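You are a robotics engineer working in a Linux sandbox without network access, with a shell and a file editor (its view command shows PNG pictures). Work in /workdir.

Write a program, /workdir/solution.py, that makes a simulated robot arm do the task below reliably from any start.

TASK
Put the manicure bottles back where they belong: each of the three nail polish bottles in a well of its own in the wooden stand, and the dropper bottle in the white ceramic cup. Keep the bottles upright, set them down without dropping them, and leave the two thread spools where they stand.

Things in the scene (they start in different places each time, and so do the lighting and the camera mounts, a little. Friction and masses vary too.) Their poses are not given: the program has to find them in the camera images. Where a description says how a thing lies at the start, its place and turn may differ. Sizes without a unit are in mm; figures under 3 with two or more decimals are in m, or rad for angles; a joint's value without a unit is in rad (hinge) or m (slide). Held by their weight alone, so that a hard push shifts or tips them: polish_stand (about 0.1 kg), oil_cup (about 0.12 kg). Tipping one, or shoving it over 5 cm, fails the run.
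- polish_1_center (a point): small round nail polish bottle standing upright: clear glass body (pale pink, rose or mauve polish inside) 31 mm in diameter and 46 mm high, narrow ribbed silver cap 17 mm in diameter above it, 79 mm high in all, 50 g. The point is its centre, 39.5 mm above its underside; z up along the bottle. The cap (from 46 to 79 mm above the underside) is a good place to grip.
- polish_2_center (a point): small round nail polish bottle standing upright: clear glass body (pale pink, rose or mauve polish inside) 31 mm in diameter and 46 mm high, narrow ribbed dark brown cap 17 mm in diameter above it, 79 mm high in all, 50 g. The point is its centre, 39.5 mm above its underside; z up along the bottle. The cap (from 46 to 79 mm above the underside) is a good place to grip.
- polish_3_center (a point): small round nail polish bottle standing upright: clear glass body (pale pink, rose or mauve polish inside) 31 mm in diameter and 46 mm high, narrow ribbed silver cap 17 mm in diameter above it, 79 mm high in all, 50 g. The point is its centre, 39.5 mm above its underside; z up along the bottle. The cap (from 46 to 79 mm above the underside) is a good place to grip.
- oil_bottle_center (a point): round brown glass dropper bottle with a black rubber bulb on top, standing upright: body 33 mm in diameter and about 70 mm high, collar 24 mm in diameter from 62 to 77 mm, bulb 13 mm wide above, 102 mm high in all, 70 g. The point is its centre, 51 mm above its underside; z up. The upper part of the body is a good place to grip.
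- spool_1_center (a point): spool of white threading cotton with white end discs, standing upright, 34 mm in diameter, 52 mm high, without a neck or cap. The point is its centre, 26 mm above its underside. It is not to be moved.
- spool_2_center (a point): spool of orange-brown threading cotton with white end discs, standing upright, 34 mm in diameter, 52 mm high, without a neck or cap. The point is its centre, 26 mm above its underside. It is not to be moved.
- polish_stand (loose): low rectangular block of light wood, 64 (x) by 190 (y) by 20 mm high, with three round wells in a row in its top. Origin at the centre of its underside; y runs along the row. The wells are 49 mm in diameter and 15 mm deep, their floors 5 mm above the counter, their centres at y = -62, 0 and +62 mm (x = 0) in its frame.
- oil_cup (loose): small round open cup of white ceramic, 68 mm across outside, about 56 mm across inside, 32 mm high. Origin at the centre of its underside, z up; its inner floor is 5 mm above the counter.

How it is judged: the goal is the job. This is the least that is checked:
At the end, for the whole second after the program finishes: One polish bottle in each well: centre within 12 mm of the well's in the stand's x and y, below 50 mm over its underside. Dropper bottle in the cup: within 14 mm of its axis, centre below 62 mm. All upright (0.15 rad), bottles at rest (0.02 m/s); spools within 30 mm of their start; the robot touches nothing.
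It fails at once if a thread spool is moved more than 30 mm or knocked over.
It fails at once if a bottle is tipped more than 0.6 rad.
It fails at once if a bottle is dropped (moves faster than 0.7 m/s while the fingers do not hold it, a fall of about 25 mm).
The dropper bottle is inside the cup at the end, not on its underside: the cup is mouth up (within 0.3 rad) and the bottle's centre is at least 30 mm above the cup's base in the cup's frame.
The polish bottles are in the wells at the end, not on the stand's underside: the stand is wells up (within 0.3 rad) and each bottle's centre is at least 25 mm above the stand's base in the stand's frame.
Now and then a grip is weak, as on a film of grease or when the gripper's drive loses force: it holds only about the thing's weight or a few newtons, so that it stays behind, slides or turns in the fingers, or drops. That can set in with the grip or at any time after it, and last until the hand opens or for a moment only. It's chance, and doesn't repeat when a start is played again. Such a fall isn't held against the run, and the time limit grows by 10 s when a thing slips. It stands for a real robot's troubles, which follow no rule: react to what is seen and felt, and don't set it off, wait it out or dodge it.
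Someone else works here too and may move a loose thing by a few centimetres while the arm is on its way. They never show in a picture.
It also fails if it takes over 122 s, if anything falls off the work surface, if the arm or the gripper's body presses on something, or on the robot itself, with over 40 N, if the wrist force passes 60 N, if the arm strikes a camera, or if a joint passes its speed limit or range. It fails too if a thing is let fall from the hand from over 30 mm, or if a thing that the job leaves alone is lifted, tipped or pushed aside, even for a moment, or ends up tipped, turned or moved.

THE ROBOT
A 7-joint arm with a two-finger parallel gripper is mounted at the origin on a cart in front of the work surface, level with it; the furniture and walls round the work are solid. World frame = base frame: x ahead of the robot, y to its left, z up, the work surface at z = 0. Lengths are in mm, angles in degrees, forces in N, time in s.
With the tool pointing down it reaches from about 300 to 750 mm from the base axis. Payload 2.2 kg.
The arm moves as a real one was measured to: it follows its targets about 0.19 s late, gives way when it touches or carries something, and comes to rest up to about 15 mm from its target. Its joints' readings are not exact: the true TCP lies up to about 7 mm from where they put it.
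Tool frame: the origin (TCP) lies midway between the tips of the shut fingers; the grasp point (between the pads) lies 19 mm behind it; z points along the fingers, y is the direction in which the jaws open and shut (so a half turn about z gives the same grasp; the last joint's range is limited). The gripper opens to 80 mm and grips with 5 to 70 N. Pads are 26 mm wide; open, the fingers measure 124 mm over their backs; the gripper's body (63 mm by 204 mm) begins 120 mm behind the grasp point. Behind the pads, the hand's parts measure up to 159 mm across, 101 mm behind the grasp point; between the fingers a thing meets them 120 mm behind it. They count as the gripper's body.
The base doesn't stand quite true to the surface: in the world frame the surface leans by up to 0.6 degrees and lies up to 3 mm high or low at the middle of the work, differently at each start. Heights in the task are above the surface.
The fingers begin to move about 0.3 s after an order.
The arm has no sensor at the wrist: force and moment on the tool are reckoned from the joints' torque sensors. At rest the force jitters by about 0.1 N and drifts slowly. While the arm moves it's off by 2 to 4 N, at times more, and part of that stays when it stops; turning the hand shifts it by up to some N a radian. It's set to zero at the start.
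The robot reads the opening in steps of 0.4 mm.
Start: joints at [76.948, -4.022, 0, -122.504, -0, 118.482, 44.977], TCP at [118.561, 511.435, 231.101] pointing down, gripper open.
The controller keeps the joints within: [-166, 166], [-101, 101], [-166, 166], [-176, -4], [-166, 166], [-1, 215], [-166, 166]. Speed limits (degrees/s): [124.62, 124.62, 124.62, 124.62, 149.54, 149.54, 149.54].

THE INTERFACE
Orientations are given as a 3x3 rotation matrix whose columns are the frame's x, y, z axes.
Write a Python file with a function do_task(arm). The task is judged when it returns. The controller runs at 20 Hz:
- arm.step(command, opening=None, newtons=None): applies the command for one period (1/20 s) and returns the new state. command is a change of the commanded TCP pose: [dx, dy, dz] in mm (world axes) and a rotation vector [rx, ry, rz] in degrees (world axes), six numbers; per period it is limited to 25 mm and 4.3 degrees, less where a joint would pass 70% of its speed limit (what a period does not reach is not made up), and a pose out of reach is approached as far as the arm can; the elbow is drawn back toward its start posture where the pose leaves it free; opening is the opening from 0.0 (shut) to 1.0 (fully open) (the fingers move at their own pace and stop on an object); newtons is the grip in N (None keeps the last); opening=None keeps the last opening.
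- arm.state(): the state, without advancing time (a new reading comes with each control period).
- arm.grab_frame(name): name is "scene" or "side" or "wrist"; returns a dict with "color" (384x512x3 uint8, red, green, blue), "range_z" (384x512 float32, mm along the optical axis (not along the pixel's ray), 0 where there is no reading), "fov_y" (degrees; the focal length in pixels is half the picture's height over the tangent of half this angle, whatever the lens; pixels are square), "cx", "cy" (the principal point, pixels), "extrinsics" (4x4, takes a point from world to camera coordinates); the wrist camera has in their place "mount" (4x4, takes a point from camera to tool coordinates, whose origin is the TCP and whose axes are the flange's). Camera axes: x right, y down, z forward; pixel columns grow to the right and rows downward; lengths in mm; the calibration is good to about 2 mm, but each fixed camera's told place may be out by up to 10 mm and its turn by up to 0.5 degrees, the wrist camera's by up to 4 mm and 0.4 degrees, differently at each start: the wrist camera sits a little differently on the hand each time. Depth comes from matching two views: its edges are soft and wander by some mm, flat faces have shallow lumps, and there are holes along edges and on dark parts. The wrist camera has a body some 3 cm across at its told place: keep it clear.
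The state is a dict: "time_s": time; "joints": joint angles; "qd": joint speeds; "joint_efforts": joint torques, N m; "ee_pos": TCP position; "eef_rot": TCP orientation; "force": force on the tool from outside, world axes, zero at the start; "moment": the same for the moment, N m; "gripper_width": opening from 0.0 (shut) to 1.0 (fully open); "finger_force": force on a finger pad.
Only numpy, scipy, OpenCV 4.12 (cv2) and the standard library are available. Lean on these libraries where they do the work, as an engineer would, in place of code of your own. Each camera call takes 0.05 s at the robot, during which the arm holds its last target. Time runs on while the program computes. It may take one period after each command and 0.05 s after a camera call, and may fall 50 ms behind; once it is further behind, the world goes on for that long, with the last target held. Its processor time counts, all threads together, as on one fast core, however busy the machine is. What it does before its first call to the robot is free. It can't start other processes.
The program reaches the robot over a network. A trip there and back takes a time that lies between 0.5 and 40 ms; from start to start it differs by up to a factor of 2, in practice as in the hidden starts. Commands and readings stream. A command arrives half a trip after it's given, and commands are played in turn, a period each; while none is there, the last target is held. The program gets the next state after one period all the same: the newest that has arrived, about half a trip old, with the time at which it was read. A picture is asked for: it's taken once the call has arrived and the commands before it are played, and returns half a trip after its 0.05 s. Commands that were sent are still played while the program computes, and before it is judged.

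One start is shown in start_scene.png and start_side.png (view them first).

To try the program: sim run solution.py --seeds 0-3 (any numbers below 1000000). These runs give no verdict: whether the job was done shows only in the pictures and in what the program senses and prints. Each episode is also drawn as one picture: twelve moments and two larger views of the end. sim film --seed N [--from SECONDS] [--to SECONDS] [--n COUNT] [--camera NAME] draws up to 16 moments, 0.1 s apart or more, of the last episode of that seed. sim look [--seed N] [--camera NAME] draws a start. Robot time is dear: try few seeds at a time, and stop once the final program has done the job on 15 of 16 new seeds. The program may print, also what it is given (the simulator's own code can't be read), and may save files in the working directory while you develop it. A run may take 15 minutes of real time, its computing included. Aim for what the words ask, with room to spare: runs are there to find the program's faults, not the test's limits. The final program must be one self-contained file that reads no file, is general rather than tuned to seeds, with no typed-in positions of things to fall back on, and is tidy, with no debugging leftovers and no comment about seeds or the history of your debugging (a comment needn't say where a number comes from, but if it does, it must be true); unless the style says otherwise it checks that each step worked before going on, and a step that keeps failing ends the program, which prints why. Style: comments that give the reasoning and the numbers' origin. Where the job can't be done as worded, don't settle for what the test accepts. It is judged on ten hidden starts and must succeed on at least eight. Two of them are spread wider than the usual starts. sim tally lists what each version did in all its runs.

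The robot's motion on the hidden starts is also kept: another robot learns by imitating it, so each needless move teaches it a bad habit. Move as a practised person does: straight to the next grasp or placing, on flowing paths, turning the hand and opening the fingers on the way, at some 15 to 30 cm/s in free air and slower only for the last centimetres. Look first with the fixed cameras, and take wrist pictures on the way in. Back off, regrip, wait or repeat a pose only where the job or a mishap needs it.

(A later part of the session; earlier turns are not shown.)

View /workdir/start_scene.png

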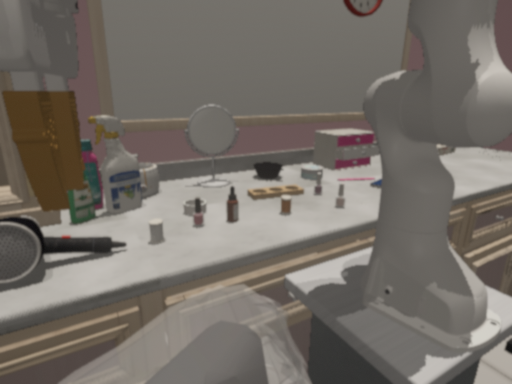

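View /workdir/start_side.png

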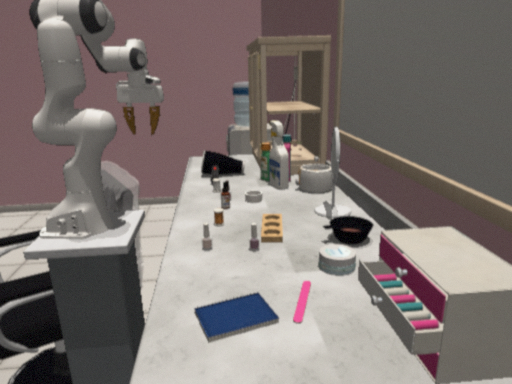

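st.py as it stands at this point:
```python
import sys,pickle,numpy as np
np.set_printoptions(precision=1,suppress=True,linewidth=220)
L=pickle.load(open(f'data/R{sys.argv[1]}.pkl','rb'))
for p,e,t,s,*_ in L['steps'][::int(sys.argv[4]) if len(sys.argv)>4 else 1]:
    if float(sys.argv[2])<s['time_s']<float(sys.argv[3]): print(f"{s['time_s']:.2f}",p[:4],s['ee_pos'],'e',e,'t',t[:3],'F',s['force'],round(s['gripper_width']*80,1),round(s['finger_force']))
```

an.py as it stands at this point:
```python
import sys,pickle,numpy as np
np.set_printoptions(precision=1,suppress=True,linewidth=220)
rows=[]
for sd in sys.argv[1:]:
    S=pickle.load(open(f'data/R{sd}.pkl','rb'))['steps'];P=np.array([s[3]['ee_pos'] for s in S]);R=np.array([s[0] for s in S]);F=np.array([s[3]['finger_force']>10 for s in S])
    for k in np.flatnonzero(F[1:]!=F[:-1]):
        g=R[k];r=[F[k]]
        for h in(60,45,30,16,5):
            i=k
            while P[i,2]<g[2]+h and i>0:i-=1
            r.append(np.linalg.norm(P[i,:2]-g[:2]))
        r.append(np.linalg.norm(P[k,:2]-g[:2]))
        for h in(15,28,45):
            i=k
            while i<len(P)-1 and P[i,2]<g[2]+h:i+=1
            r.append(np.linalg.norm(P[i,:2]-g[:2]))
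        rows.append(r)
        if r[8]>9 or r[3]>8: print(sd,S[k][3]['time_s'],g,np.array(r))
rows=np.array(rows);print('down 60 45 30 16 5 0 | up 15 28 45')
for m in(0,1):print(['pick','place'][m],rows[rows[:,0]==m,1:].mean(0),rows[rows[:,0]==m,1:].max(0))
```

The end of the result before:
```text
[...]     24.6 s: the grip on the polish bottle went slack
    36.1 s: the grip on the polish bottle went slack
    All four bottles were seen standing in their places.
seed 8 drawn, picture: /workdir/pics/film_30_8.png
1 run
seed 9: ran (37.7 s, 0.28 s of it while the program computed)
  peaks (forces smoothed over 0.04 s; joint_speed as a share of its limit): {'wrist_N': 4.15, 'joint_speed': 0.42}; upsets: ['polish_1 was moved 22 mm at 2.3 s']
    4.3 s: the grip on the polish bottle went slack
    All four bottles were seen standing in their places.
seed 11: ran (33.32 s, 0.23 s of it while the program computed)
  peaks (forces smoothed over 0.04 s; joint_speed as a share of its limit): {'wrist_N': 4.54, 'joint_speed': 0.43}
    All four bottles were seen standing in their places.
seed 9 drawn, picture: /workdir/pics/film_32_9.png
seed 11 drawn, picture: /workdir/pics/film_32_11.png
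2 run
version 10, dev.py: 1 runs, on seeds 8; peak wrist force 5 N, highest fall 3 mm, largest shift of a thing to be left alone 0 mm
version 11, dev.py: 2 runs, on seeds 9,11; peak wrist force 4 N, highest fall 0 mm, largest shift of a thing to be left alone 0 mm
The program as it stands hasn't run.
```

```bash
cd /workdir; sed -n '/^# -* motion/,$p' solution.py | head -420
```

```bash
cd /workdir; sed -n '/^# -* motion/,$p' solution.py | tail -n +421; awk 'length>112' solution.py; python3 st.py 9 3.9 8.5 3 | cut -c1-70,130-; python3 an.py 9 11
```

```text
# -------------------------------------------------------------------------------------- motion

PERIOD = 0.05
LAG = 0.215                   # of the readings behind the commands, from the fit to recorded moves
CRUISE_SPEED = 250.0
CLIMB_SPEED = 170.0
LANDING_SPEED = 75.0          # for the last LANDING mm
LANDING = 38.0
TURN_SPEED = 55.0             # two thirds of the controller's limit, so that there is room to catch up
BLEND_STEPS = 13              # corners, start and stop are blended over this many periods
APPROACH_GAP = 30.0           # 15 mm a side covers the arm's sway and is still narrow among neighbours
RELEASE_GAP = 22.0            # 11 mm a side frees a bottle and keeps clear of the next well's
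EMPTY_WIDTH = 6.0             # the thinnest part, the dropper's bulb, was measured to read 9.7 mm
GRIP_FORCE = 25.0             # far more than the 0.7 N of the heaviest bottle needs, gentle on glass


def tool_rotation(pose):
    """A pose is x, y, z, yaw of the tool's x, and pitch of the fingers from straight down about y."""
    return Rotation.from_euler("ZXY", [pose[3], 180, pose[4]], degrees=True)


def bearing(xy):
    return np.degrees(np.arctan2(xy[1], xy[0]))


class Robot:
    """Makes the arm follow a stream of poses, and takes wrist pictures on the move."""

    def __init__(self, arm):
        self.arm = arm
        self.mount = calibrate_mount(arm.grab_frame("wrist"))
        self.state = arm.state()
        self.sent_position = np.array(self.state["ee_pos"], float)
        self.sent_rotation = Rotation.from_matrix(self.state["eef_rot"])
        self.pose = np.r_[self.sent_position, bearing(self.state["eef_rot"][:, 0]), 0]
        self.history = [(self.time, self.pose)]
        self.error, self.error_time = np.zeros(6), self.time
        self.trim = np.zeros(6)
        self.opening = 80.0

    @property
    def time(self):
        return self.state["time_s"]

    @property
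    def position(self):
        return self.state["ee_pos"]

    @property
    def width(self):
        return 80 * self.state["gripper_width"]

    def follow(self, pose, trim=True):
        """Command a pose for one period.

        Joint friction pulls the arm up to 12 mm off its line, so a PID term compares it with where
        its lag says it should be. The gains were tuned on a model fitted to recorded moves of this
        arm; its dead time of 0.1 s allows no higher ones. The integral leaks because friction flips
        with each joint's direction. In contact the term is frozen, as it would only build up force.
        """
        drift = 0.0
        if trim:
            times, poses = zip(*self.history)
            lagged = self.time - LAG + np.linspace(-0.15, 0.15, 7)  # the arm smooths as well as lags
            due = np.array([np.interp(lagged, times, column).mean() for column in np.transpose(poses)])
            twist = tool_rotation(due) * Rotation.from_matrix(self.state["eef_rot"]).inv()
            error = np.r_[due[:3] - self.position, twist.as_rotvec(degrees=True)]
            drift = (error - self.error) / max(self.time - self.error_time, PERIOD)
            self.error, self.error_time = error, self.time
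            self.trim = np.clip(self.trim + PERIOD * (3.8 * error - 1.7 * self.trim), -25, 25)
            # A trim that lasts is not friction: the controller has cut a step short.
            self.sent_position -= 0.2 * PERIOD * self.trim[:3]
        correction = self.trim + np.clip(0.4 * self.error + 0.065 * drift, -10, 10)
        shift = pose[:3] + correction[:3] - self.sent_position
        twist = (Rotation.from_rotvec(correction[3:], degrees=True) * tool_rotation(pose)
                 * self.sent_rotation.inv()).as_rotvec(degrees=True)
        # Staying inside the controller's limits keeps our copy of its target true.
        shift *= 24 / max(np.linalg.norm(shift), 24)
        twist *= 4.2 / max(np.linalg.norm(twist), 4.2)
        self.state = self.arm.step(np.r_[shift, twist], opening=self.opening / 80, newtons=GRIP_FORCE)
        self.sent_position += shift
        self.sent_rotation = Rotation.from_rotvec(twist, degrees=True) * self.sent_rotation
        if self.time - self.history[-1][0] > 1.2 * PERIOD:  # the last target was held meanwhile
            self.history.append((self.time - PERIOD, self.pose))
        self.pose = np.array(pose)
        self.history = self.history[-12:] + [(self.time, self.pose)]

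    def hold_until(self, done, timeout, trim=True):
        deadline = self.time + timeout
        while not done() and self.time < deadline:
            self.follow(self.pose, trim)
        return done()

    def stop(self):
        """Come to rest, taking back any downward lead so that nothing is pressed on."""
        self.follow(np.r_[self.pose[:2], max(self.pose[2], self.position[2] + 3), self.pose[3:]])
        self.hold_until(lambda: False, 2 * LAG)

    def look(self):
        before = self.arm.state()
        frame = self.arm.grab_frame("wrist")
        self.state = self.arm.state()
        # The picture is 0.05 s older than the state that comes back with it.
        share = np.clip(1 - 0.05 / max(self.time - before["time_s"], 0.05), 0, 1)
        tool_pose = np.eye(4)
        tool_pose[:3, 3] = (1 - share) * before["ee_pos"] + share * self.position
        tool_pose[:3, :3] = Rotation.from_matrix([before["eef_rot"], self.state["eef_rot"]]).mean(
            [1 - share, share]).as_matrix()
        return WristView(frame, tool_pose, self.mount, self.width)


class Move:
    """One rounded arch: up to a route, along it, and down to a goal that may shift on the way."""

    def __init__(self, robot, route, goal, watch=lambda: None):
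        self.robot, self.watch = robot, watch
        self.goal = np.array(goal)
        above = np.r_[goal[:2], min(goal[2] + LANDING, route[-1][2]), goal[3:]]
        corners = np.vstack([robot.pose, route, above, goal])
        speeds = np.r_[CLIMB_SPEED, [CRUISE_SPEED] * (len(route) - 1), CLIMB_SPEED, LANDING_SPEED]
        legs = np.diff(corners, axis=0)
        # Far out the elbow turns by up to 0.4 degrees per mm of reach; 170 mm/s keeps it under the
        # controller's 87 degrees/s.
        stretch = np.abs(np.diff(np.maximum(distance(corners[:, :2], 0), 600)))
        durations = np.max([distance(legs[:, :3], 0) / speeds, distance(legs[:, 3:], 0) / TURN_SPEED,
                            stretch / 170], axis=0)
        arrivals = np.r_[0, np.cumsum(durations + 1e-6)] + BLEND_STEPS // 2 * PERIOD
        self.times = np.arange(0, arrivals[-1] + (BLEND_STEPS // 2 + 1) * PERIOD, PERIOD)
        sharp = np.transpose([np.interp(self.times, arrivals, column) for column in corners.T])
        self.path = ndimage.uniform_filter1d(sharp, BLEND_STEPS, axis=0, mode="nearest")
        self.risen, self.over, self.end = arrivals[1], arrivals[-3], self.times[-1]
        self.clock, self.rate = 0.0, 1.0
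        self.owed = 0.0       # time that passed without commands
        self.shift = np.zeros(5)
        self.forces = []

    def time_at(self, z):
        """When the descent passes a level."""
        higher = self.times[self.path[:, 2] + self.goal[2] - self.path[-1, 2] > z]
        return max(higher, default=0.0)

    def unapplied(self):
        """The part of the goal's shift that the commands have not caught up with."""
        return self.goal - self.path[-1] - self.shift

    def tick(self, go=True, lead=0.0):
        self.rate = np.clip(self.rate + (0.25 if go else -0.34), 0, 1)
        extra = np.clip(self.owed + lead, -0.02, 0.02)
        self.clock += self.rate * (PERIOD + extra)
        step = 0.35 * self.unapplied()
        self.shift += step / max(1, np.linalg.norm(step[:3]) / 6, np.linalg.norm(step[3:]) / 2)
        self.robot.follow(self.shift + [np.interp(self.clock, self.times, column) for column in self.path.T])
        self.owed -= extra
        self.forces.append(self.robot.state["force"][2])
        self.watch()

    def obstructed(self):
        """Whether something pushes back short of the goal. The force reading drifts, so only a rise
        within 0.4 s counts, and 8 N is twice its error on the move."""
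        return (self.clock > self.over and self.robot.position[2] > self.goal[2] + 6
                and self.forces[-1] - min(self.forces[-8:]) > 8)

    def run_to(self, clock):
        while self.clock < min(clock, self.end):
            # A large correction is finished above the goal, not on the way down among other things.
            self.tick(go=self.clock < self.over or np.linalg.norm(self.unapplied()[:2]) < 8)

    def run_for(self, seconds):
        for _ in range(round(seconds / PERIOD)):
            self.tick()

    def pause(self, seconds):
        for _ in range(round(seconds / PERIOD)):
            self.tick(go=False)

    def finish(self, arrived):
        """Go on until the lagging arm has arrived; says whether it did within 1.2 s."""
        deadline = self.robot.time + 1.2
        while not arrived() and self.robot.time < deadline:
            self.tick()
        return arrived()

    def look(self):
        """A picture holds the target for some 0.08 s. Leading before it and catching up after it
        keeps the arm's speed even."""
        self.tick(go=self.rate == 1, lead=0.02)
        start = self.robot.time
        view = self.robot.look()
        self.owed += self.robot.time - start
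        return view


def clearance(poses, opening, obstacles):
    """Least gap between the upright hand at any of the poses and obstacles (x, y, top z, radius)."""
    jaw = opening / 2
    # Boxes: centre and half size along and across the tool's x, and the lower face over the TCP.
    # Finger backs are as the wrist camera shows them, rounded up; the body is the task's.
    boxes = np.array([(0, 0, 13, jaw + 22, 0),       # fingertips
                      (0, 0, 16, jaw + 40, 45),      # upper fingers
                      (0, 0, 32, 80, 120),           # finger mounts
                      (0, 0, 32, 102, 139),          # body
                      (60, 20, 30, 22, 165),         # camera
                      (0, 0, 60, 60, 215)])          # wrist
    least = np.inf
    for pose in poses:
        near = obstacles[distance(obstacles[:, :2], pose[:2]) < 150]
        local = ((near[:, :2] - pose[:2]) @ turn(pose[3]))[:, None]
        aside = distance(np.maximum(np.abs(local - boxes[:, :2]) - boxes[:, 2:4], 0), 0) - near[:, 3:]
        under = pose[2] + boxes[:, 4] - near[:, 2:3]
        least = min(least, np.maximum(aside, under).min(initial=np.inf))
    return least


def level_route(start, end, bow):
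    """Poses from start to end, bowed toward the robot's base by some mm."""
    share = np.linspace(0, 1, 13)[:, None]
    route = start + share * (end - start)
    route[:, :2] *= 1 - bow * np.sin(np.pi * share) / distance(route[:, :2], 0)[:, None]
    # The arm cannot point down nearer than 300 mm to its base.
    route[1:-1, :2] *= np.maximum(330 / distance(route[1:-1, :2], 0), 1)[:, None]
    return route


def lift_route(route, hang, obstacles):
    """Raise a route into the lowest arch that takes the hand's load 28 mm over the low things."""
    low = obstacles[obstacles[:, 2] < 140]  # taller things are passed on the side
    gaps = distance(route[:, None, :2], low[:, :2]) - low[:, 3]
    # The corridor leaves room for a neighbour to be moved by a few cm. What is left behind is ignored.
    in_way = (gaps < 62) & (gaps < gaps[0] - 1)
    needed = np.where(in_way, low[:, 2] + hang + 28, -np.inf).max(axis=1, initial=-np.inf)
    needed = np.maximum(ndimage.maximum_filter1d(needed, 3), route[:, 2])
    index = np.arange(len(route))
    outline = np.vstack([np.c_[index, needed], [(0, -1e3), (index[-1], -1e3)]])
    ridge = np.intersect1d(ConvexHull(outline).vertices, index)
    route[:, 2] = np.interp(index, ridge, needed[ridge])
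    return route


def plan_route(start, end, goal_z, opening, hang, obstacles):
    """The route and final yaw that turn and detour least while keeping the hand 15 mm clear."""
    options = []
    for yaw in start[3] + np.arange(-240, 241, 10):
        # The last joint stands at 45 degrees when the tool's x points away from the base, and
        # ends at +-166. Near that posture the camera also looks ahead, over the counter.
        twist = yaw - bearing(end)
        if abs(45 - twist) < 145:
            options += [(abs(yaw - start[3]) + 1.5 * max(abs(twist) - 45, 0) + 0.5 * bow, yaw, bow)
                        for bow in (0, 40, 80, 130)]
    best_cost, best = np.inf, None
    for cost, yaw, bow in sorted(options):
        if cost >= best_cost:
            break
        cost += 12 * max(15 - clearance([np.r_[end[:2], goal_z, yaw]], opening, obstacles), 0)
        if cost < best_cost:
            route = lift_route(level_route(start, np.r_[end[:3], yaw, end[4]], bow), hang, obstacles)
            cost += 12 * max(15 - clearance(route[1:], opening, obstacles), 0)
            if cost < best_cost:
                best_cost, best = cost, route
    return best


# ------------------------------------------------------------------------------------- the job

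class Mishap(Exception):
    """A step did not work out; it is tried afresh from what the cameras then show."""


class Lost(Mishap):
    """The target of a move is not to be seen where it was."""


class GiveUp(Exception):
    """A step keeps failing."""


class Job:
    def __init__(self, arm):
        self.robot = Robot(arm)
        self.things = []      # spools, and bottles that still stand on the counter
        self.stand = None     # x, y, angle
        self.cup = None
        self.filled = set()
        self.unchecked = None  # the slot filled last, until a picture confirms it
        self.counter = 0.0    # the counter's z under the hand, as the joints tell it
        self.clutter = None
        self.bottle = None    # the one being fetched or carried
        self.slot = None      # where it is to go
        self.hold = None      # None while the hand is empty
        self.take_stock()

    # -- the map

    def slot_xy(self, slot):
        if slot == CUP:
            return self.cup
        return self.stand[:2] + turn(self.stand[2]) @ [0, WELL_OFFSETS[slot]]

    def free_slots(self, kind):
        slots = {POLISH: range(3), DROPPER: [CUP], SPOOL: []}[kind]
        return [slot for slot in slots if slot not in self.filled]

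    def holder_known(self, kind):
        return {POLISH: self.stand, DROPPER: self.cup, SPOOL: None}[kind] is not None

    def missing(self, kind):
        wanted = kind.count if kind is SPOOL else len(self.free_slots(kind))
        return wanted - sum(thing.kind is kind for thing in self.things)

    def placed(self):
        kinds = {slot: DROPPER if slot == CUP else POLISH for slot in self.filled}
        return [Thing(kind, self.slot_xy(slot), FLOOR_HEIGHT)
                for slot, kind in kinds.items() if self.holder_known(kind)]

    def is_home(self, thing):
        return any(distance(thing.xy, placed.xy) < 25 for placed in self.placed())

    def stands_in(self, thing, slot):
        """The wall keeps a standing bottle within 12 mm; on the rim it would be 15 mm or more too high."""
        return distance(thing.xy, self.slot_xy(slot)) < 12 and abs(thing.base - FLOOR_HEIGHT) < 4

    def take_stock(self):
        """Map the counter with the fixed cameras, adding whatever is not known yet."""
        seen, cloud, tall = survey([self.robot.arm.grab_frame(name) for name in ("scene", "side")])
        if self.stand is None:
            rough = search_stand(cloud, Grid((500, 0), 780, 8), range(-90, 90, 12))
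            if rough is not None:
                self.stand = search_stand(cloud, Grid(rough[:2], 130, 4), rough[2] + np.arange(-12, 13, 3))
        if self.cup is None:
            self.cup = search_cup(cloud, WHOLE_COUNTER)
        for thing in seen:
            known = self.clutter is not None and (distance(self.obstacles()[:, :2], thing.xy) < 35).any()
            if self.missing(thing.kind) > 0 and not known:
                self.things.append(thing)
        if self.clutter is None:
            # Only the first pictures serve for this: later ones have the arm over the counter.
            for thing in self.things:
                tall = tall[(distance(tall[:, :2], thing.xy) > 55) | (tall[:, 2] > thing.kind.height + 12)]
            tall = tall[np.argsort(-tall[:, 2])]
            cells = np.rint(tall[:, :2] / 15) @ [1000, 1]
            _, highest, count = np.unique(cells, return_index=True, return_counts=True)
            tall = tall[highest[count > 2]]
            tall = tall[distance(tall[:, :2], 0) < 950]
            # The radius covers a cell and the fixed cameras' error.
            self.clutter = np.c_[tall + [0, 0, 5], np.full(len(tall), 20)]

    def obstacles(self, ignore=None):
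        """Columns (x, y, top z, radius) for the clutter and for each bottle's cap and body."""
        columns = [self.clutter]
        for thing in self.things + self.placed():
            if thing is not ignore:
                top = thing.base + thing.kind.height
                shoulder = top if thing.kind is SPOOL else top - 30
                columns += [np.r_[thing.xy, top, 10], np.r_[thing.xy, shoulder, BODY_RADIUS]]
        return np.vstack(columns) + [0, 0, self.counter, 0]

    def note_uprights(self, view):
        """Update the map from a wrist picture; returns the things that it showed."""
        seen = [thing for thing in uprights_from_above(view) if not self.is_home(thing)]
        pairs = sorted(itertools.product(self.things, seen), key=lambda pair: distance(pair[0].xy, pair[1].xy))
        updated = []
        for known, new in pairs:
            # It may have been moved along the counter by a few cm, or have been misjudged from afar.
            alike = known.kind is new.kind and abs(known.base - new.base) < 3
            if distance(known.xy, new.xy) < (75 if alike else 25) and known not in updated and new in seen:
                known.kind, known.xy, known.base = new.kind, new.xy, new.base
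                updated.append(known)
                seen.remove(new)
        for new in seen:
            if self.missing(new.kind) > 0:
                self.things.append(new)
                updated.append(new)
                self.clutter = self.clutter[distance(self.clutter[:, :2], new.xy) > 35]
        for thing in list(updated):  # one that slipped may have landed in its slot
            for slot in self.free_slots(thing.kind):
                if self.holder_known(thing.kind) and self.stands_in(thing, slot):
                    self.filled.add(slot)
                    self.things.remove(thing)
                    updated.remove(thing)
        return updated

    def note_holder(self, view, slot):
        """Update the stand's or the cup's place from a wrist picture; says whether it showed."""
        cloud = view.cloud(2)
        if slot == CUP:
            rough = search_cup(cloud, Grid(self.cup, 120, 3))
            found = None if rough is None else refine_cup(cloud, rough)
            self.cup = self.cup if found is None else found
        else:
            found = refine_stand(cloud, self.stand)
            if found is None or distance(found, self.stand) > 3:  # the slow search only if it has moved
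                rough = search_stand(cloud, Grid(self.stand[:2], 160, 4), self.stand[2] + np.arange(-28, 29, 4))
                found = None if rough is None else refine_stand(cloud, rough)
            self.stand = self.stand if found is None else found
        return found is not None

    def next_step(self):
        """The first bottle and slot of the order that makes the shortest way in all."""
        bottles = [thing for thing in self.things if self.holder_known(thing.kind) and self.free_slots(thing.kind)]
        best_length, best = np.inf, None
        for order in itertools.permutations(bottles):
            for wells in itertools.permutations(self.free_slots(POLISH)):
                wells = itertools.cycle(wells)
                steps = [(bottle, CUP if bottle.kind is DROPPER else next(wells)) for bottle in order]
                stops = [self.robot.pose[:2]]
                for bottle, slot in steps:
                    stops += [bottle.xy, self.slot_xy(slot)]
                length = distance(np.diff(stops, axis=0), 0).sum()
                if steps and length < best_length:
                    best_length, best = length, steps[0]
        return best

    # -- the moves

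    def arch_to(self, goal, entry_height, opening, watch=lambda: None):
        """Plan a move to a goal (x, y, z, any yaw, pitch) that comes down from a height."""
        hang = self.hold.foot[2] if self.hold else 0.0
        start, end = self.robot.pose.copy(), np.array(goal)
        # The usual level takes empty fingers over a polish bottle, and a held bottle 35 mm over the
        # cup. While something is unaccounted for, the tallest bottle might stand anywhere.
        cruise = max(120, hang + CUP_HEIGHT + 35)
```

```text
        if any(self.missing(kind) > 0 for kind in KINDS):
            cruise = DROPPER.height + hang + 28
        start[2] = max(start[2], self.counter + cruise)
        end[2] = self.counter + max(entry_height, cruise)
        if not self.hold:  # the fingers first rise clear of the bottle that they are round
            between = self.obstacles()
            start[2] = between[distance(between[:, :2], start[:2]) < 20, 2].max(initial=start[2] - 38) + 38
        route = plan_route(start, end, goal[2], opening, hang, self.obstacles(ignore=self.bottle))
        return Move(self.robot, route, np.r_[goal[:3], route[-1, 3], goal[4]], watch)

    def home_in(self, move, locate, gate_height, what):
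        """Finish a move, correcting its goal from pictures by locate(view).

        The hand passes the gate's height only when it is lined up on a fresh sighting. As a rule it
        is by then, and does not stop.
        """
        planned = move.goal[:2].copy()

        def sighted():
            seen = locate(move.look())
            if (distance(planned, move.goal[:2]) > 20
                    and clearance([move.goal], self.robot.width, self.obstacles(ignore=self.bottle)) < 0):
                raise Mishap(f"the {what} now needs another turn of the hand")
            return seen

        if move.over - 0.45 > move.risen:
            move.run_to(move.over - 0.45)
            sighted()
        gate = move.time_at(self.counter + gate_height)
        if gate - move.over > 0.4:
            move.run_to(move.over - 0.05)
            sighted()
        move.run_to(gate - 0.2)  # the time it takes to look and, if need be, to brake
        if not sighted():
            move.pause(0.3)  # the lagging arm arrives, and the fingers no longer hide the target
            if not sighted():
                raise Lost(f"the {what} is not where it was")
        deadline = self.robot.time + 2
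        # The arm swings out of the last corner by up to 12 mm, which dies down on the slow landing.
        while distance(move.unapplied()[:2], 0) > 6 or distance(self.robot.error[:2], 0) > 12:
            if self.robot.time > deadline:
                raise Mishap(f"could not line up over the {what}")
            move.pause(0.15)
        move.run_to(move.end - 0.1)

    def confirm_placing(self, move):
        """On the way up from a placing, see that the bottle stands in its slot."""
        move.run_to(move.risen - 0.05)
        if self.unchecked is None:
            return
        slot, self.unchecked = self.unchecked, None
        view = move.look()
        self.note_holder(view, slot)
        if not any(self.stands_in(thing, slot) for thing in uprights_from_above(view)):
            self.filled.remove(slot)
            self.bottle = None
            raise Mishap("the bottle just placed is not seen standing in its place")

    def pick(self):
        robot, bottle, kind = self.robot, self.bottle, self.bottle.kind
        opening = kind.grip_width + APPROACH_GAP

        def grip_point():
            return np.r_[bottle.xy, self.counter + bottle.base + kind.grip_height]

        def locate(view):
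            self.counter = view.counter_z(bottle.xy)
            seen = bottle in self.note_uprights(view)
            if bottle.kind is not kind:
                raise Mishap(f"what looked like a {kind.name} is a {bottle.kind.name}")
            move.goal[:3] = grip_point()
            return seen

        def watch():
            if move.obstructed():
                raise Mishap(f"the fingers met something on the way down to the {kind.name}")

        below = np.r_[grip_point(), robot.pose[3], 0]
        if (distance(robot.position[:2], bottle.xy) < 8 and robot.width > opening - 4
                and clearance([below], opening, self.obstacles(ignore=bottle)) > 5):
            # A second try, with the open fingers still over the bottle.
            move = Move(robot, [np.r_[bottle.xy, max(robot.pose[2], below[2]), below[3:]]], below, watch)
        else:
            move = self.arch_to(below, bottle.base + kind.height + 55, opening, watch)
        self.confirm_placing(move)
        robot.opening = opening
        self.home_in(move, locate, bottle.base + kind.height + 6, kind.name)
        # The fingers start 0.3 s after the order, which gives the arm time for its last few mm.
        move.finish(lambda: distance(robot.position[:2], move.goal[:2]) < 4
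                    and robot.position[2] < move.goal[2] + 10)
        robot.opening = 0.0
        move.run_for(0.45)
        robot.hold_until(lambda: robot.state["finger_force"] > 0.5 * GRIP_FORCE, 0.5, trim=False)
        # The pads were measured to close to 3 to 4 mm less than the widths given.
        if not -6.5 < robot.width - kind.grip_width < 3:
            raise Mishap(f"the fingers closed to {robot.width:.0f} mm, not on the {kind.name}")
        self.hold = Hold(np.array([0, 0, kind.grip_height + robot.position[2] - move.goal[2]]))

    def standing_pose(self, xy, height, yaw):
        """The pose that stands the held bottle upright. It aims 1 mm low, which the arm gives way by."""
        pose = np.r_[xy, self.counter + height - 1, yaw, -self.hold.lean]
        pose[:3] -= tool_rotation(pose).apply(self.hold.foot)
        return pose

    def place(self):
        robot, slot, kind = self.robot, self.slot, self.bottle.kind
        holder, rim = ("cup", CUP_HEIGHT) if slot == CUP else ("stand", STAND_HEIGHT)
        gripped = robot.width

        def watch():
            if robot.width < gripped - 3:
                raise Mishap(f"the {kind.name} slipped")
            # Under 2 N barely carries a bottle, and over its own spot it can still be set down.
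            if robot.state["finger_force"] < 2 and distance(robot.position[:2], self.bottle.xy) < 15:
                raise Mishap(f"the grip on the {kind.name} went slack")
            if move.obstructed():
                raise Mishap(f"the {kind.name} met something above the {holder}'s floor")

        def check_hold(view):
            hold = measure_hold(view, kind) or self.hold
            slid, self.hold = distance(hold.foot, self.hold.foot), hold
            if slid > 8:
                raise Mishap(f"the {kind.name} shifted by {slid:.0f} mm in the fingers")

        def locate(view):
            check_hold(view)
            seen = self.note_holder(view, slot)
            self.counter = view.counter_z(self.slot_xy(slot))
            move.goal = self.standing_pose(self.slot_xy(slot), FLOOR_HEIGHT, move.goal[3])
            return seen

        hang = self.hold.foot[2]
        move = self.arch_to(self.standing_pose(self.slot_xy(slot), FLOOR_HEIGHT, robot.pose[3]),
                            rim + hang + 55, kind.grip_width + RELEASE_GAP, watch)
        move.run_to(min(move.risen, 0.45))
        check_hold(move.look())
        self.home_in(move, locate, rim + hang + 8, holder)
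        if not move.finish(lambda: robot.position[2] < move.goal[2] + 4.5):
            raise Mishap(f"the {kind.name} did not get down to the {holder}'s floor")
        self.release(move)
        self.things.remove(self.bottle)
        self.filled.add(slot)
        self.unchecked, self.bottle = slot, None

    def release(self, move):
        """Let go at the end of a move, whose last mm pass in the 0.3 s before the fingers start."""
        robot, width = self.robot, self.bottle.kind.grip_width
        robot.opening = width + RELEASE_GAP
        move.watch = lambda: None
        move.run_for(0.2)
        if not robot.hold_until(lambda: robot.width > width + 6, 1.5, trim=False):
            raise GiveUp("the fingers do not open")
        self.hold = None

    def withdraw(self):
        """Leave the last bottle straight upward."""
        end = np.r_[self.robot.pose[:2], self.counter + 145, self.robot.pose[3:]]
        move = Move(self.robot, [end], end)
        self.confirm_placing(move)
        move.run_to(move.end)

    # -- mishaps

    def look_over(self, xy):
        """Update the map from 200 mm over a spot, standing back so that the fingers do not hide it.
        Returns the kinds of bottle whose holders showed."""
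        robot = self.robot
        goal = np.r_[xy - turn(robot.pose[3]) @ [30, 0], self.counter + 200, 0, 0]
        goal[:2] *= np.clip(distance(goal[:2], 0), 330, 700) / distance(goal[:2], 0)
        move = self.arch_to(goal, 200, robot.opening)
        move.run_to(move.end)
        move.run_for(LAG)
        view = robot.look()
        if self.stand is None:
            self.stand = search_stand(view.cloud(2), Grid(xy, 300, 6), range(-90, 90, 10))
        if self.cup is None:
            self.cup = search_cup(view.cloud(2), Grid(xy, 300, 4))
        holders = [kind for kind, slot in ((POLISH, 0), (DROPPER, CUP))
                   if self.holder_known(kind) and self.note_holder(view, slot)]
        self.note_uprights(view)
        return holders

    def search(self):
        """Look for what is missing: with the fixed cameras, then along two arcs through the reach."""
        def found():
            return self.holder_known(self.bottle.kind) if self.hold else self.next_step() is not None

        self.take_stock()
        angles = np.linspace(39, -39, 4) * np.copysign(1, self.robot.pose[1])
        for radius, angle in [*itertools.product([540], angles), *itertools.product([400], -angles)]:
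            if not found():
                self.look_over(turn(angle) @ [radius, 0])
        if not found():
            raise GiveUp("a bottle has fallen over, or it or its holder is out of sight")

    def put_back(self):
        """Stand a poorly gripped bottle on its own spot again.

        It aims 2 mm high: fingers that have slid onto the dropper's collar would otherwise bear
        down on it and drag it over as they open.
        """
        robot = self.robot
        goal = self.standing_pose(self.bottle.xy, self.bottle.base + 3, robot.pose[3])
        if robot.position[2] < goal[2] + 3:  # it never left the counter, so it must not be dragged
            goal = np.r_[robot.position[:2], goal[2], robot.pose[3:]]
        move = Move(robot, [np.r_[goal[:2], max(goal[2], robot.pose[2]), goal[3:]]], goal)
        while move.clock < move.end + LAG and robot.width > EMPTY_WIDTH:
            move.tick()
        self.hold = None

    def recover(self, mishap):
        """Find out how things stand after a mishap, and leave the map fit for the next step."""
        robot, bottle = self.robot, self.bottle
        spot, gripping = robot.position[:2].copy(), robot.opening == 0
        robot.stop()
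        # Only the fingers say whether they are empty: a poor picture must never make them let go.
        if self.hold:
            empty = robot.width < EMPTY_WIDTH
            self.hold = None if empty else measure_hold(robot.look(), bottle.kind) or self.hold
        if self.hold and distance(spot, bottle.xy) < 25:
            self.put_back()
        if self.hold:  # the next try at placing allows for the way it now sits in the hand
            if isinstance(mishap, Lost) and bottle.kind not in self.look_over(self.slot_xy(self.slot)):
                self.stand, self.cup = (self.stand, None) if self.slot == CUP else (None, self.cup)
                self.search()
            return
        if gripping:
            robot.opening = bottle.kind.grip_width + APPROACH_GAP
            robot.hold_until(lambda: robot.width > robot.opening - 2, 1.5)
        if bottle not in self.note_uprights(robot.look()):
            if bottle in self.things:
                self.things.remove(bottle)
            self.look_over(spot)
        self.bottle = None

    def run(self):
        mishaps = [0] * 5  # by the number of bottles that are home
        while len(self.filled) < 4 or self.unchecked is not None:
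            try:
                if self.hold:
                    self.place()
                elif step := self.next_step():
                    self.bottle, self.slot = step
                    self.pick()
                elif self.unchecked is not None:
                    self.withdraw()
                else:
                    self.search()
            except Mishap as mishap:
                print(f"{self.robot.time:.1f} s: {mishap}")
                mishaps[len(self.filled)] += 1
                if max(mishaps) > 5:
                    raise GiveUp(f"the same step failed six times, last because {mishap}") from mishap
                self.recover(mishap)


def do_task(arm):
    try:
        Job(arm).run()
        print("All four bottles were seen standing in their places.")
    except GiveUp as reason:
        print(f"Stopped: {reason}.")
        fits = [(*fit_shape(points, kind, lambda foot: (foot, UP), np.r_[centre, max(top - kind.height, 0)]), kind)
        bottles = [thing for thing in self.things if self.holder_known(thing.kind) and self.free_slots(thing.kind)]
3.96 [467.6 212.8  53.8  76.9] [467.  214.1  54.1] e [-0.5  0.3 -0.9  
4.11 [467.6 212.8  54.5  76.9] [466.9 214.5  53.9] e [ 0.7 -1.7 -0.1 -5
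4.26 [467.6 212.8  60.4  76.9] [467.1 214.4  53.8] e [ 0.5 -1.8  0.3 -0
4.41 [467.6 212.8  63.6  76.9] [467.2 214.2  53.9] e [ 0.5 -1.5  2.9 -
4.56 [467.6 212.8  63.6  76.9] [468.8 214.3  56.7] e [-0.6 -1.4  5.3 -
4.71 [467.6 212.8  63.6  76.9] [470.6 214.8  60.7] e [-2.7 -2.   4.  -
4.94 [467.7 212.8  63.6  76.9] [469.3 213.9  62.3] e [-2.  -1.2  1.3 -
5.09 [468.2 213.1  63.6  76.9] [469.1 214.   62.2] e [-1.6 -1.1  1.4 -
5.24 [468.6 213.4  63.6  76.9] [468.9 213.9  62. ] e [-1.1 -1.1  1.5 -
5.39 [469.1 213.7  63.6  76.9] [468.6 214.   61.9] e [-0.4 -0.7  1.7 -
5.54 [469.5 214.   63.6  76.9] [468.5 214.   61.8] e [ 0.2 -0.5  1.9 -
5.69 [469.5 214.   63.6  76.9] [468.6 214.2  61.9] e [ 0.6 -0.3  1.8 -
5.84 [469.5 214.   63.6  76.9] [468.9 214.5  62.3] e [ 0.7 -0.4  1.5 -
5.99 [469.5 214.   63.6  76.9] [469.2 214.7  62.5] e [ 0.4 -0.7  1.2 -
6.14 [469.5 214.   63.6  76.9] [469.3 214.6  62.5] e [ 0.3 -0.6  1.1 -
6.29 [469.5 214.   63.6  76.9] [469.5 214.6  62.6] e [ 0.1 -0.6  1.  -
6.44 [469.5 214.   63.6  76.9] [469.6 214.7  62.7] e [-0.1 -0.7  0.9 -
6.67 [469.3 213.7  62.9  76.9] [469.6 214.6  62.6] e [-0.1 -0.7  1.  -
6.83 [469.  213.2  60.7  76.9] [469.6 214.5  62.6] e [-0.1 -0.7  0.8 -
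7.05 [468.7 212.7  58.   76.9] [469.7 214.2  62.5] e [-0.6 -1.  -1.3 -
7.20 [468.3 212.1  55.5  76.9] [469.7 213.8  62.2] e [-1.  -1.  -3.2 -
7.35 [468.2 212.1  54.4  76.9] [468.4 212.9  59.4] e [-0.5 -0.8 -3.5 -
7.50 [468.2 212.1  54.4  76.9] [466.5 211.8  55.9] e [ 1.3  0.1 -1.4 -
7.65 [468.2 212.1  54.4  76.9] [467.2 212.   55. ] e [ 1.5  0.3 -0.5  
7.80 [468.2 212.1  54.4  76.9] [468.  212.4  55.1] e [ 1.   0.1 -0.6  
7.95 [468.2 212.1  54.4  76.9] [468.2 212.5  54.9] e [ 1.   0.1 -0.6  7
8.10 [468.2 212.1  58.3  76.9] [468.2 212.5  54.9] e [-0.1 -0.5 -0.5 -5
8.25 [468.2 212.1  68.1  76.9] [468.3 212.5  54.9] e [-0.  -0.5  1.1 -5
8.40 [468.8 211.2  83.1  76.8] [469.3 213.   57.1] e [-0.4 -0.6  5.8 -5
11 8.5 [ 492.6 -212.2   54.7   26.9   -0.7] [ 1.   9.4  4.6  1.4  3.4  0.9  1.4  3.7 14.6 14.6]
11 14.5833 [ 490.9 -273.9   57.    46.9   -0.6] [ 1.   5.1  1.3  2.5  3.2  1.2  0.4  3.2 11.1 11.1]
down 60 45 30 16 5 0 | up 15 28 45
pick [15.9 16.1  3.7  2.7  2.   1.1  3.3  4.3  9.8] [34.6 48.5  6.8  4.8  5.5  2.5  5.7  7.2 15.5]
place [15.2  5.3  2.1  2.2  1.6  1.6  4.   5.5  6.8] [29.8  9.7  3.8  3.5  3.4  3.1  5.  14.6 19.5]
```

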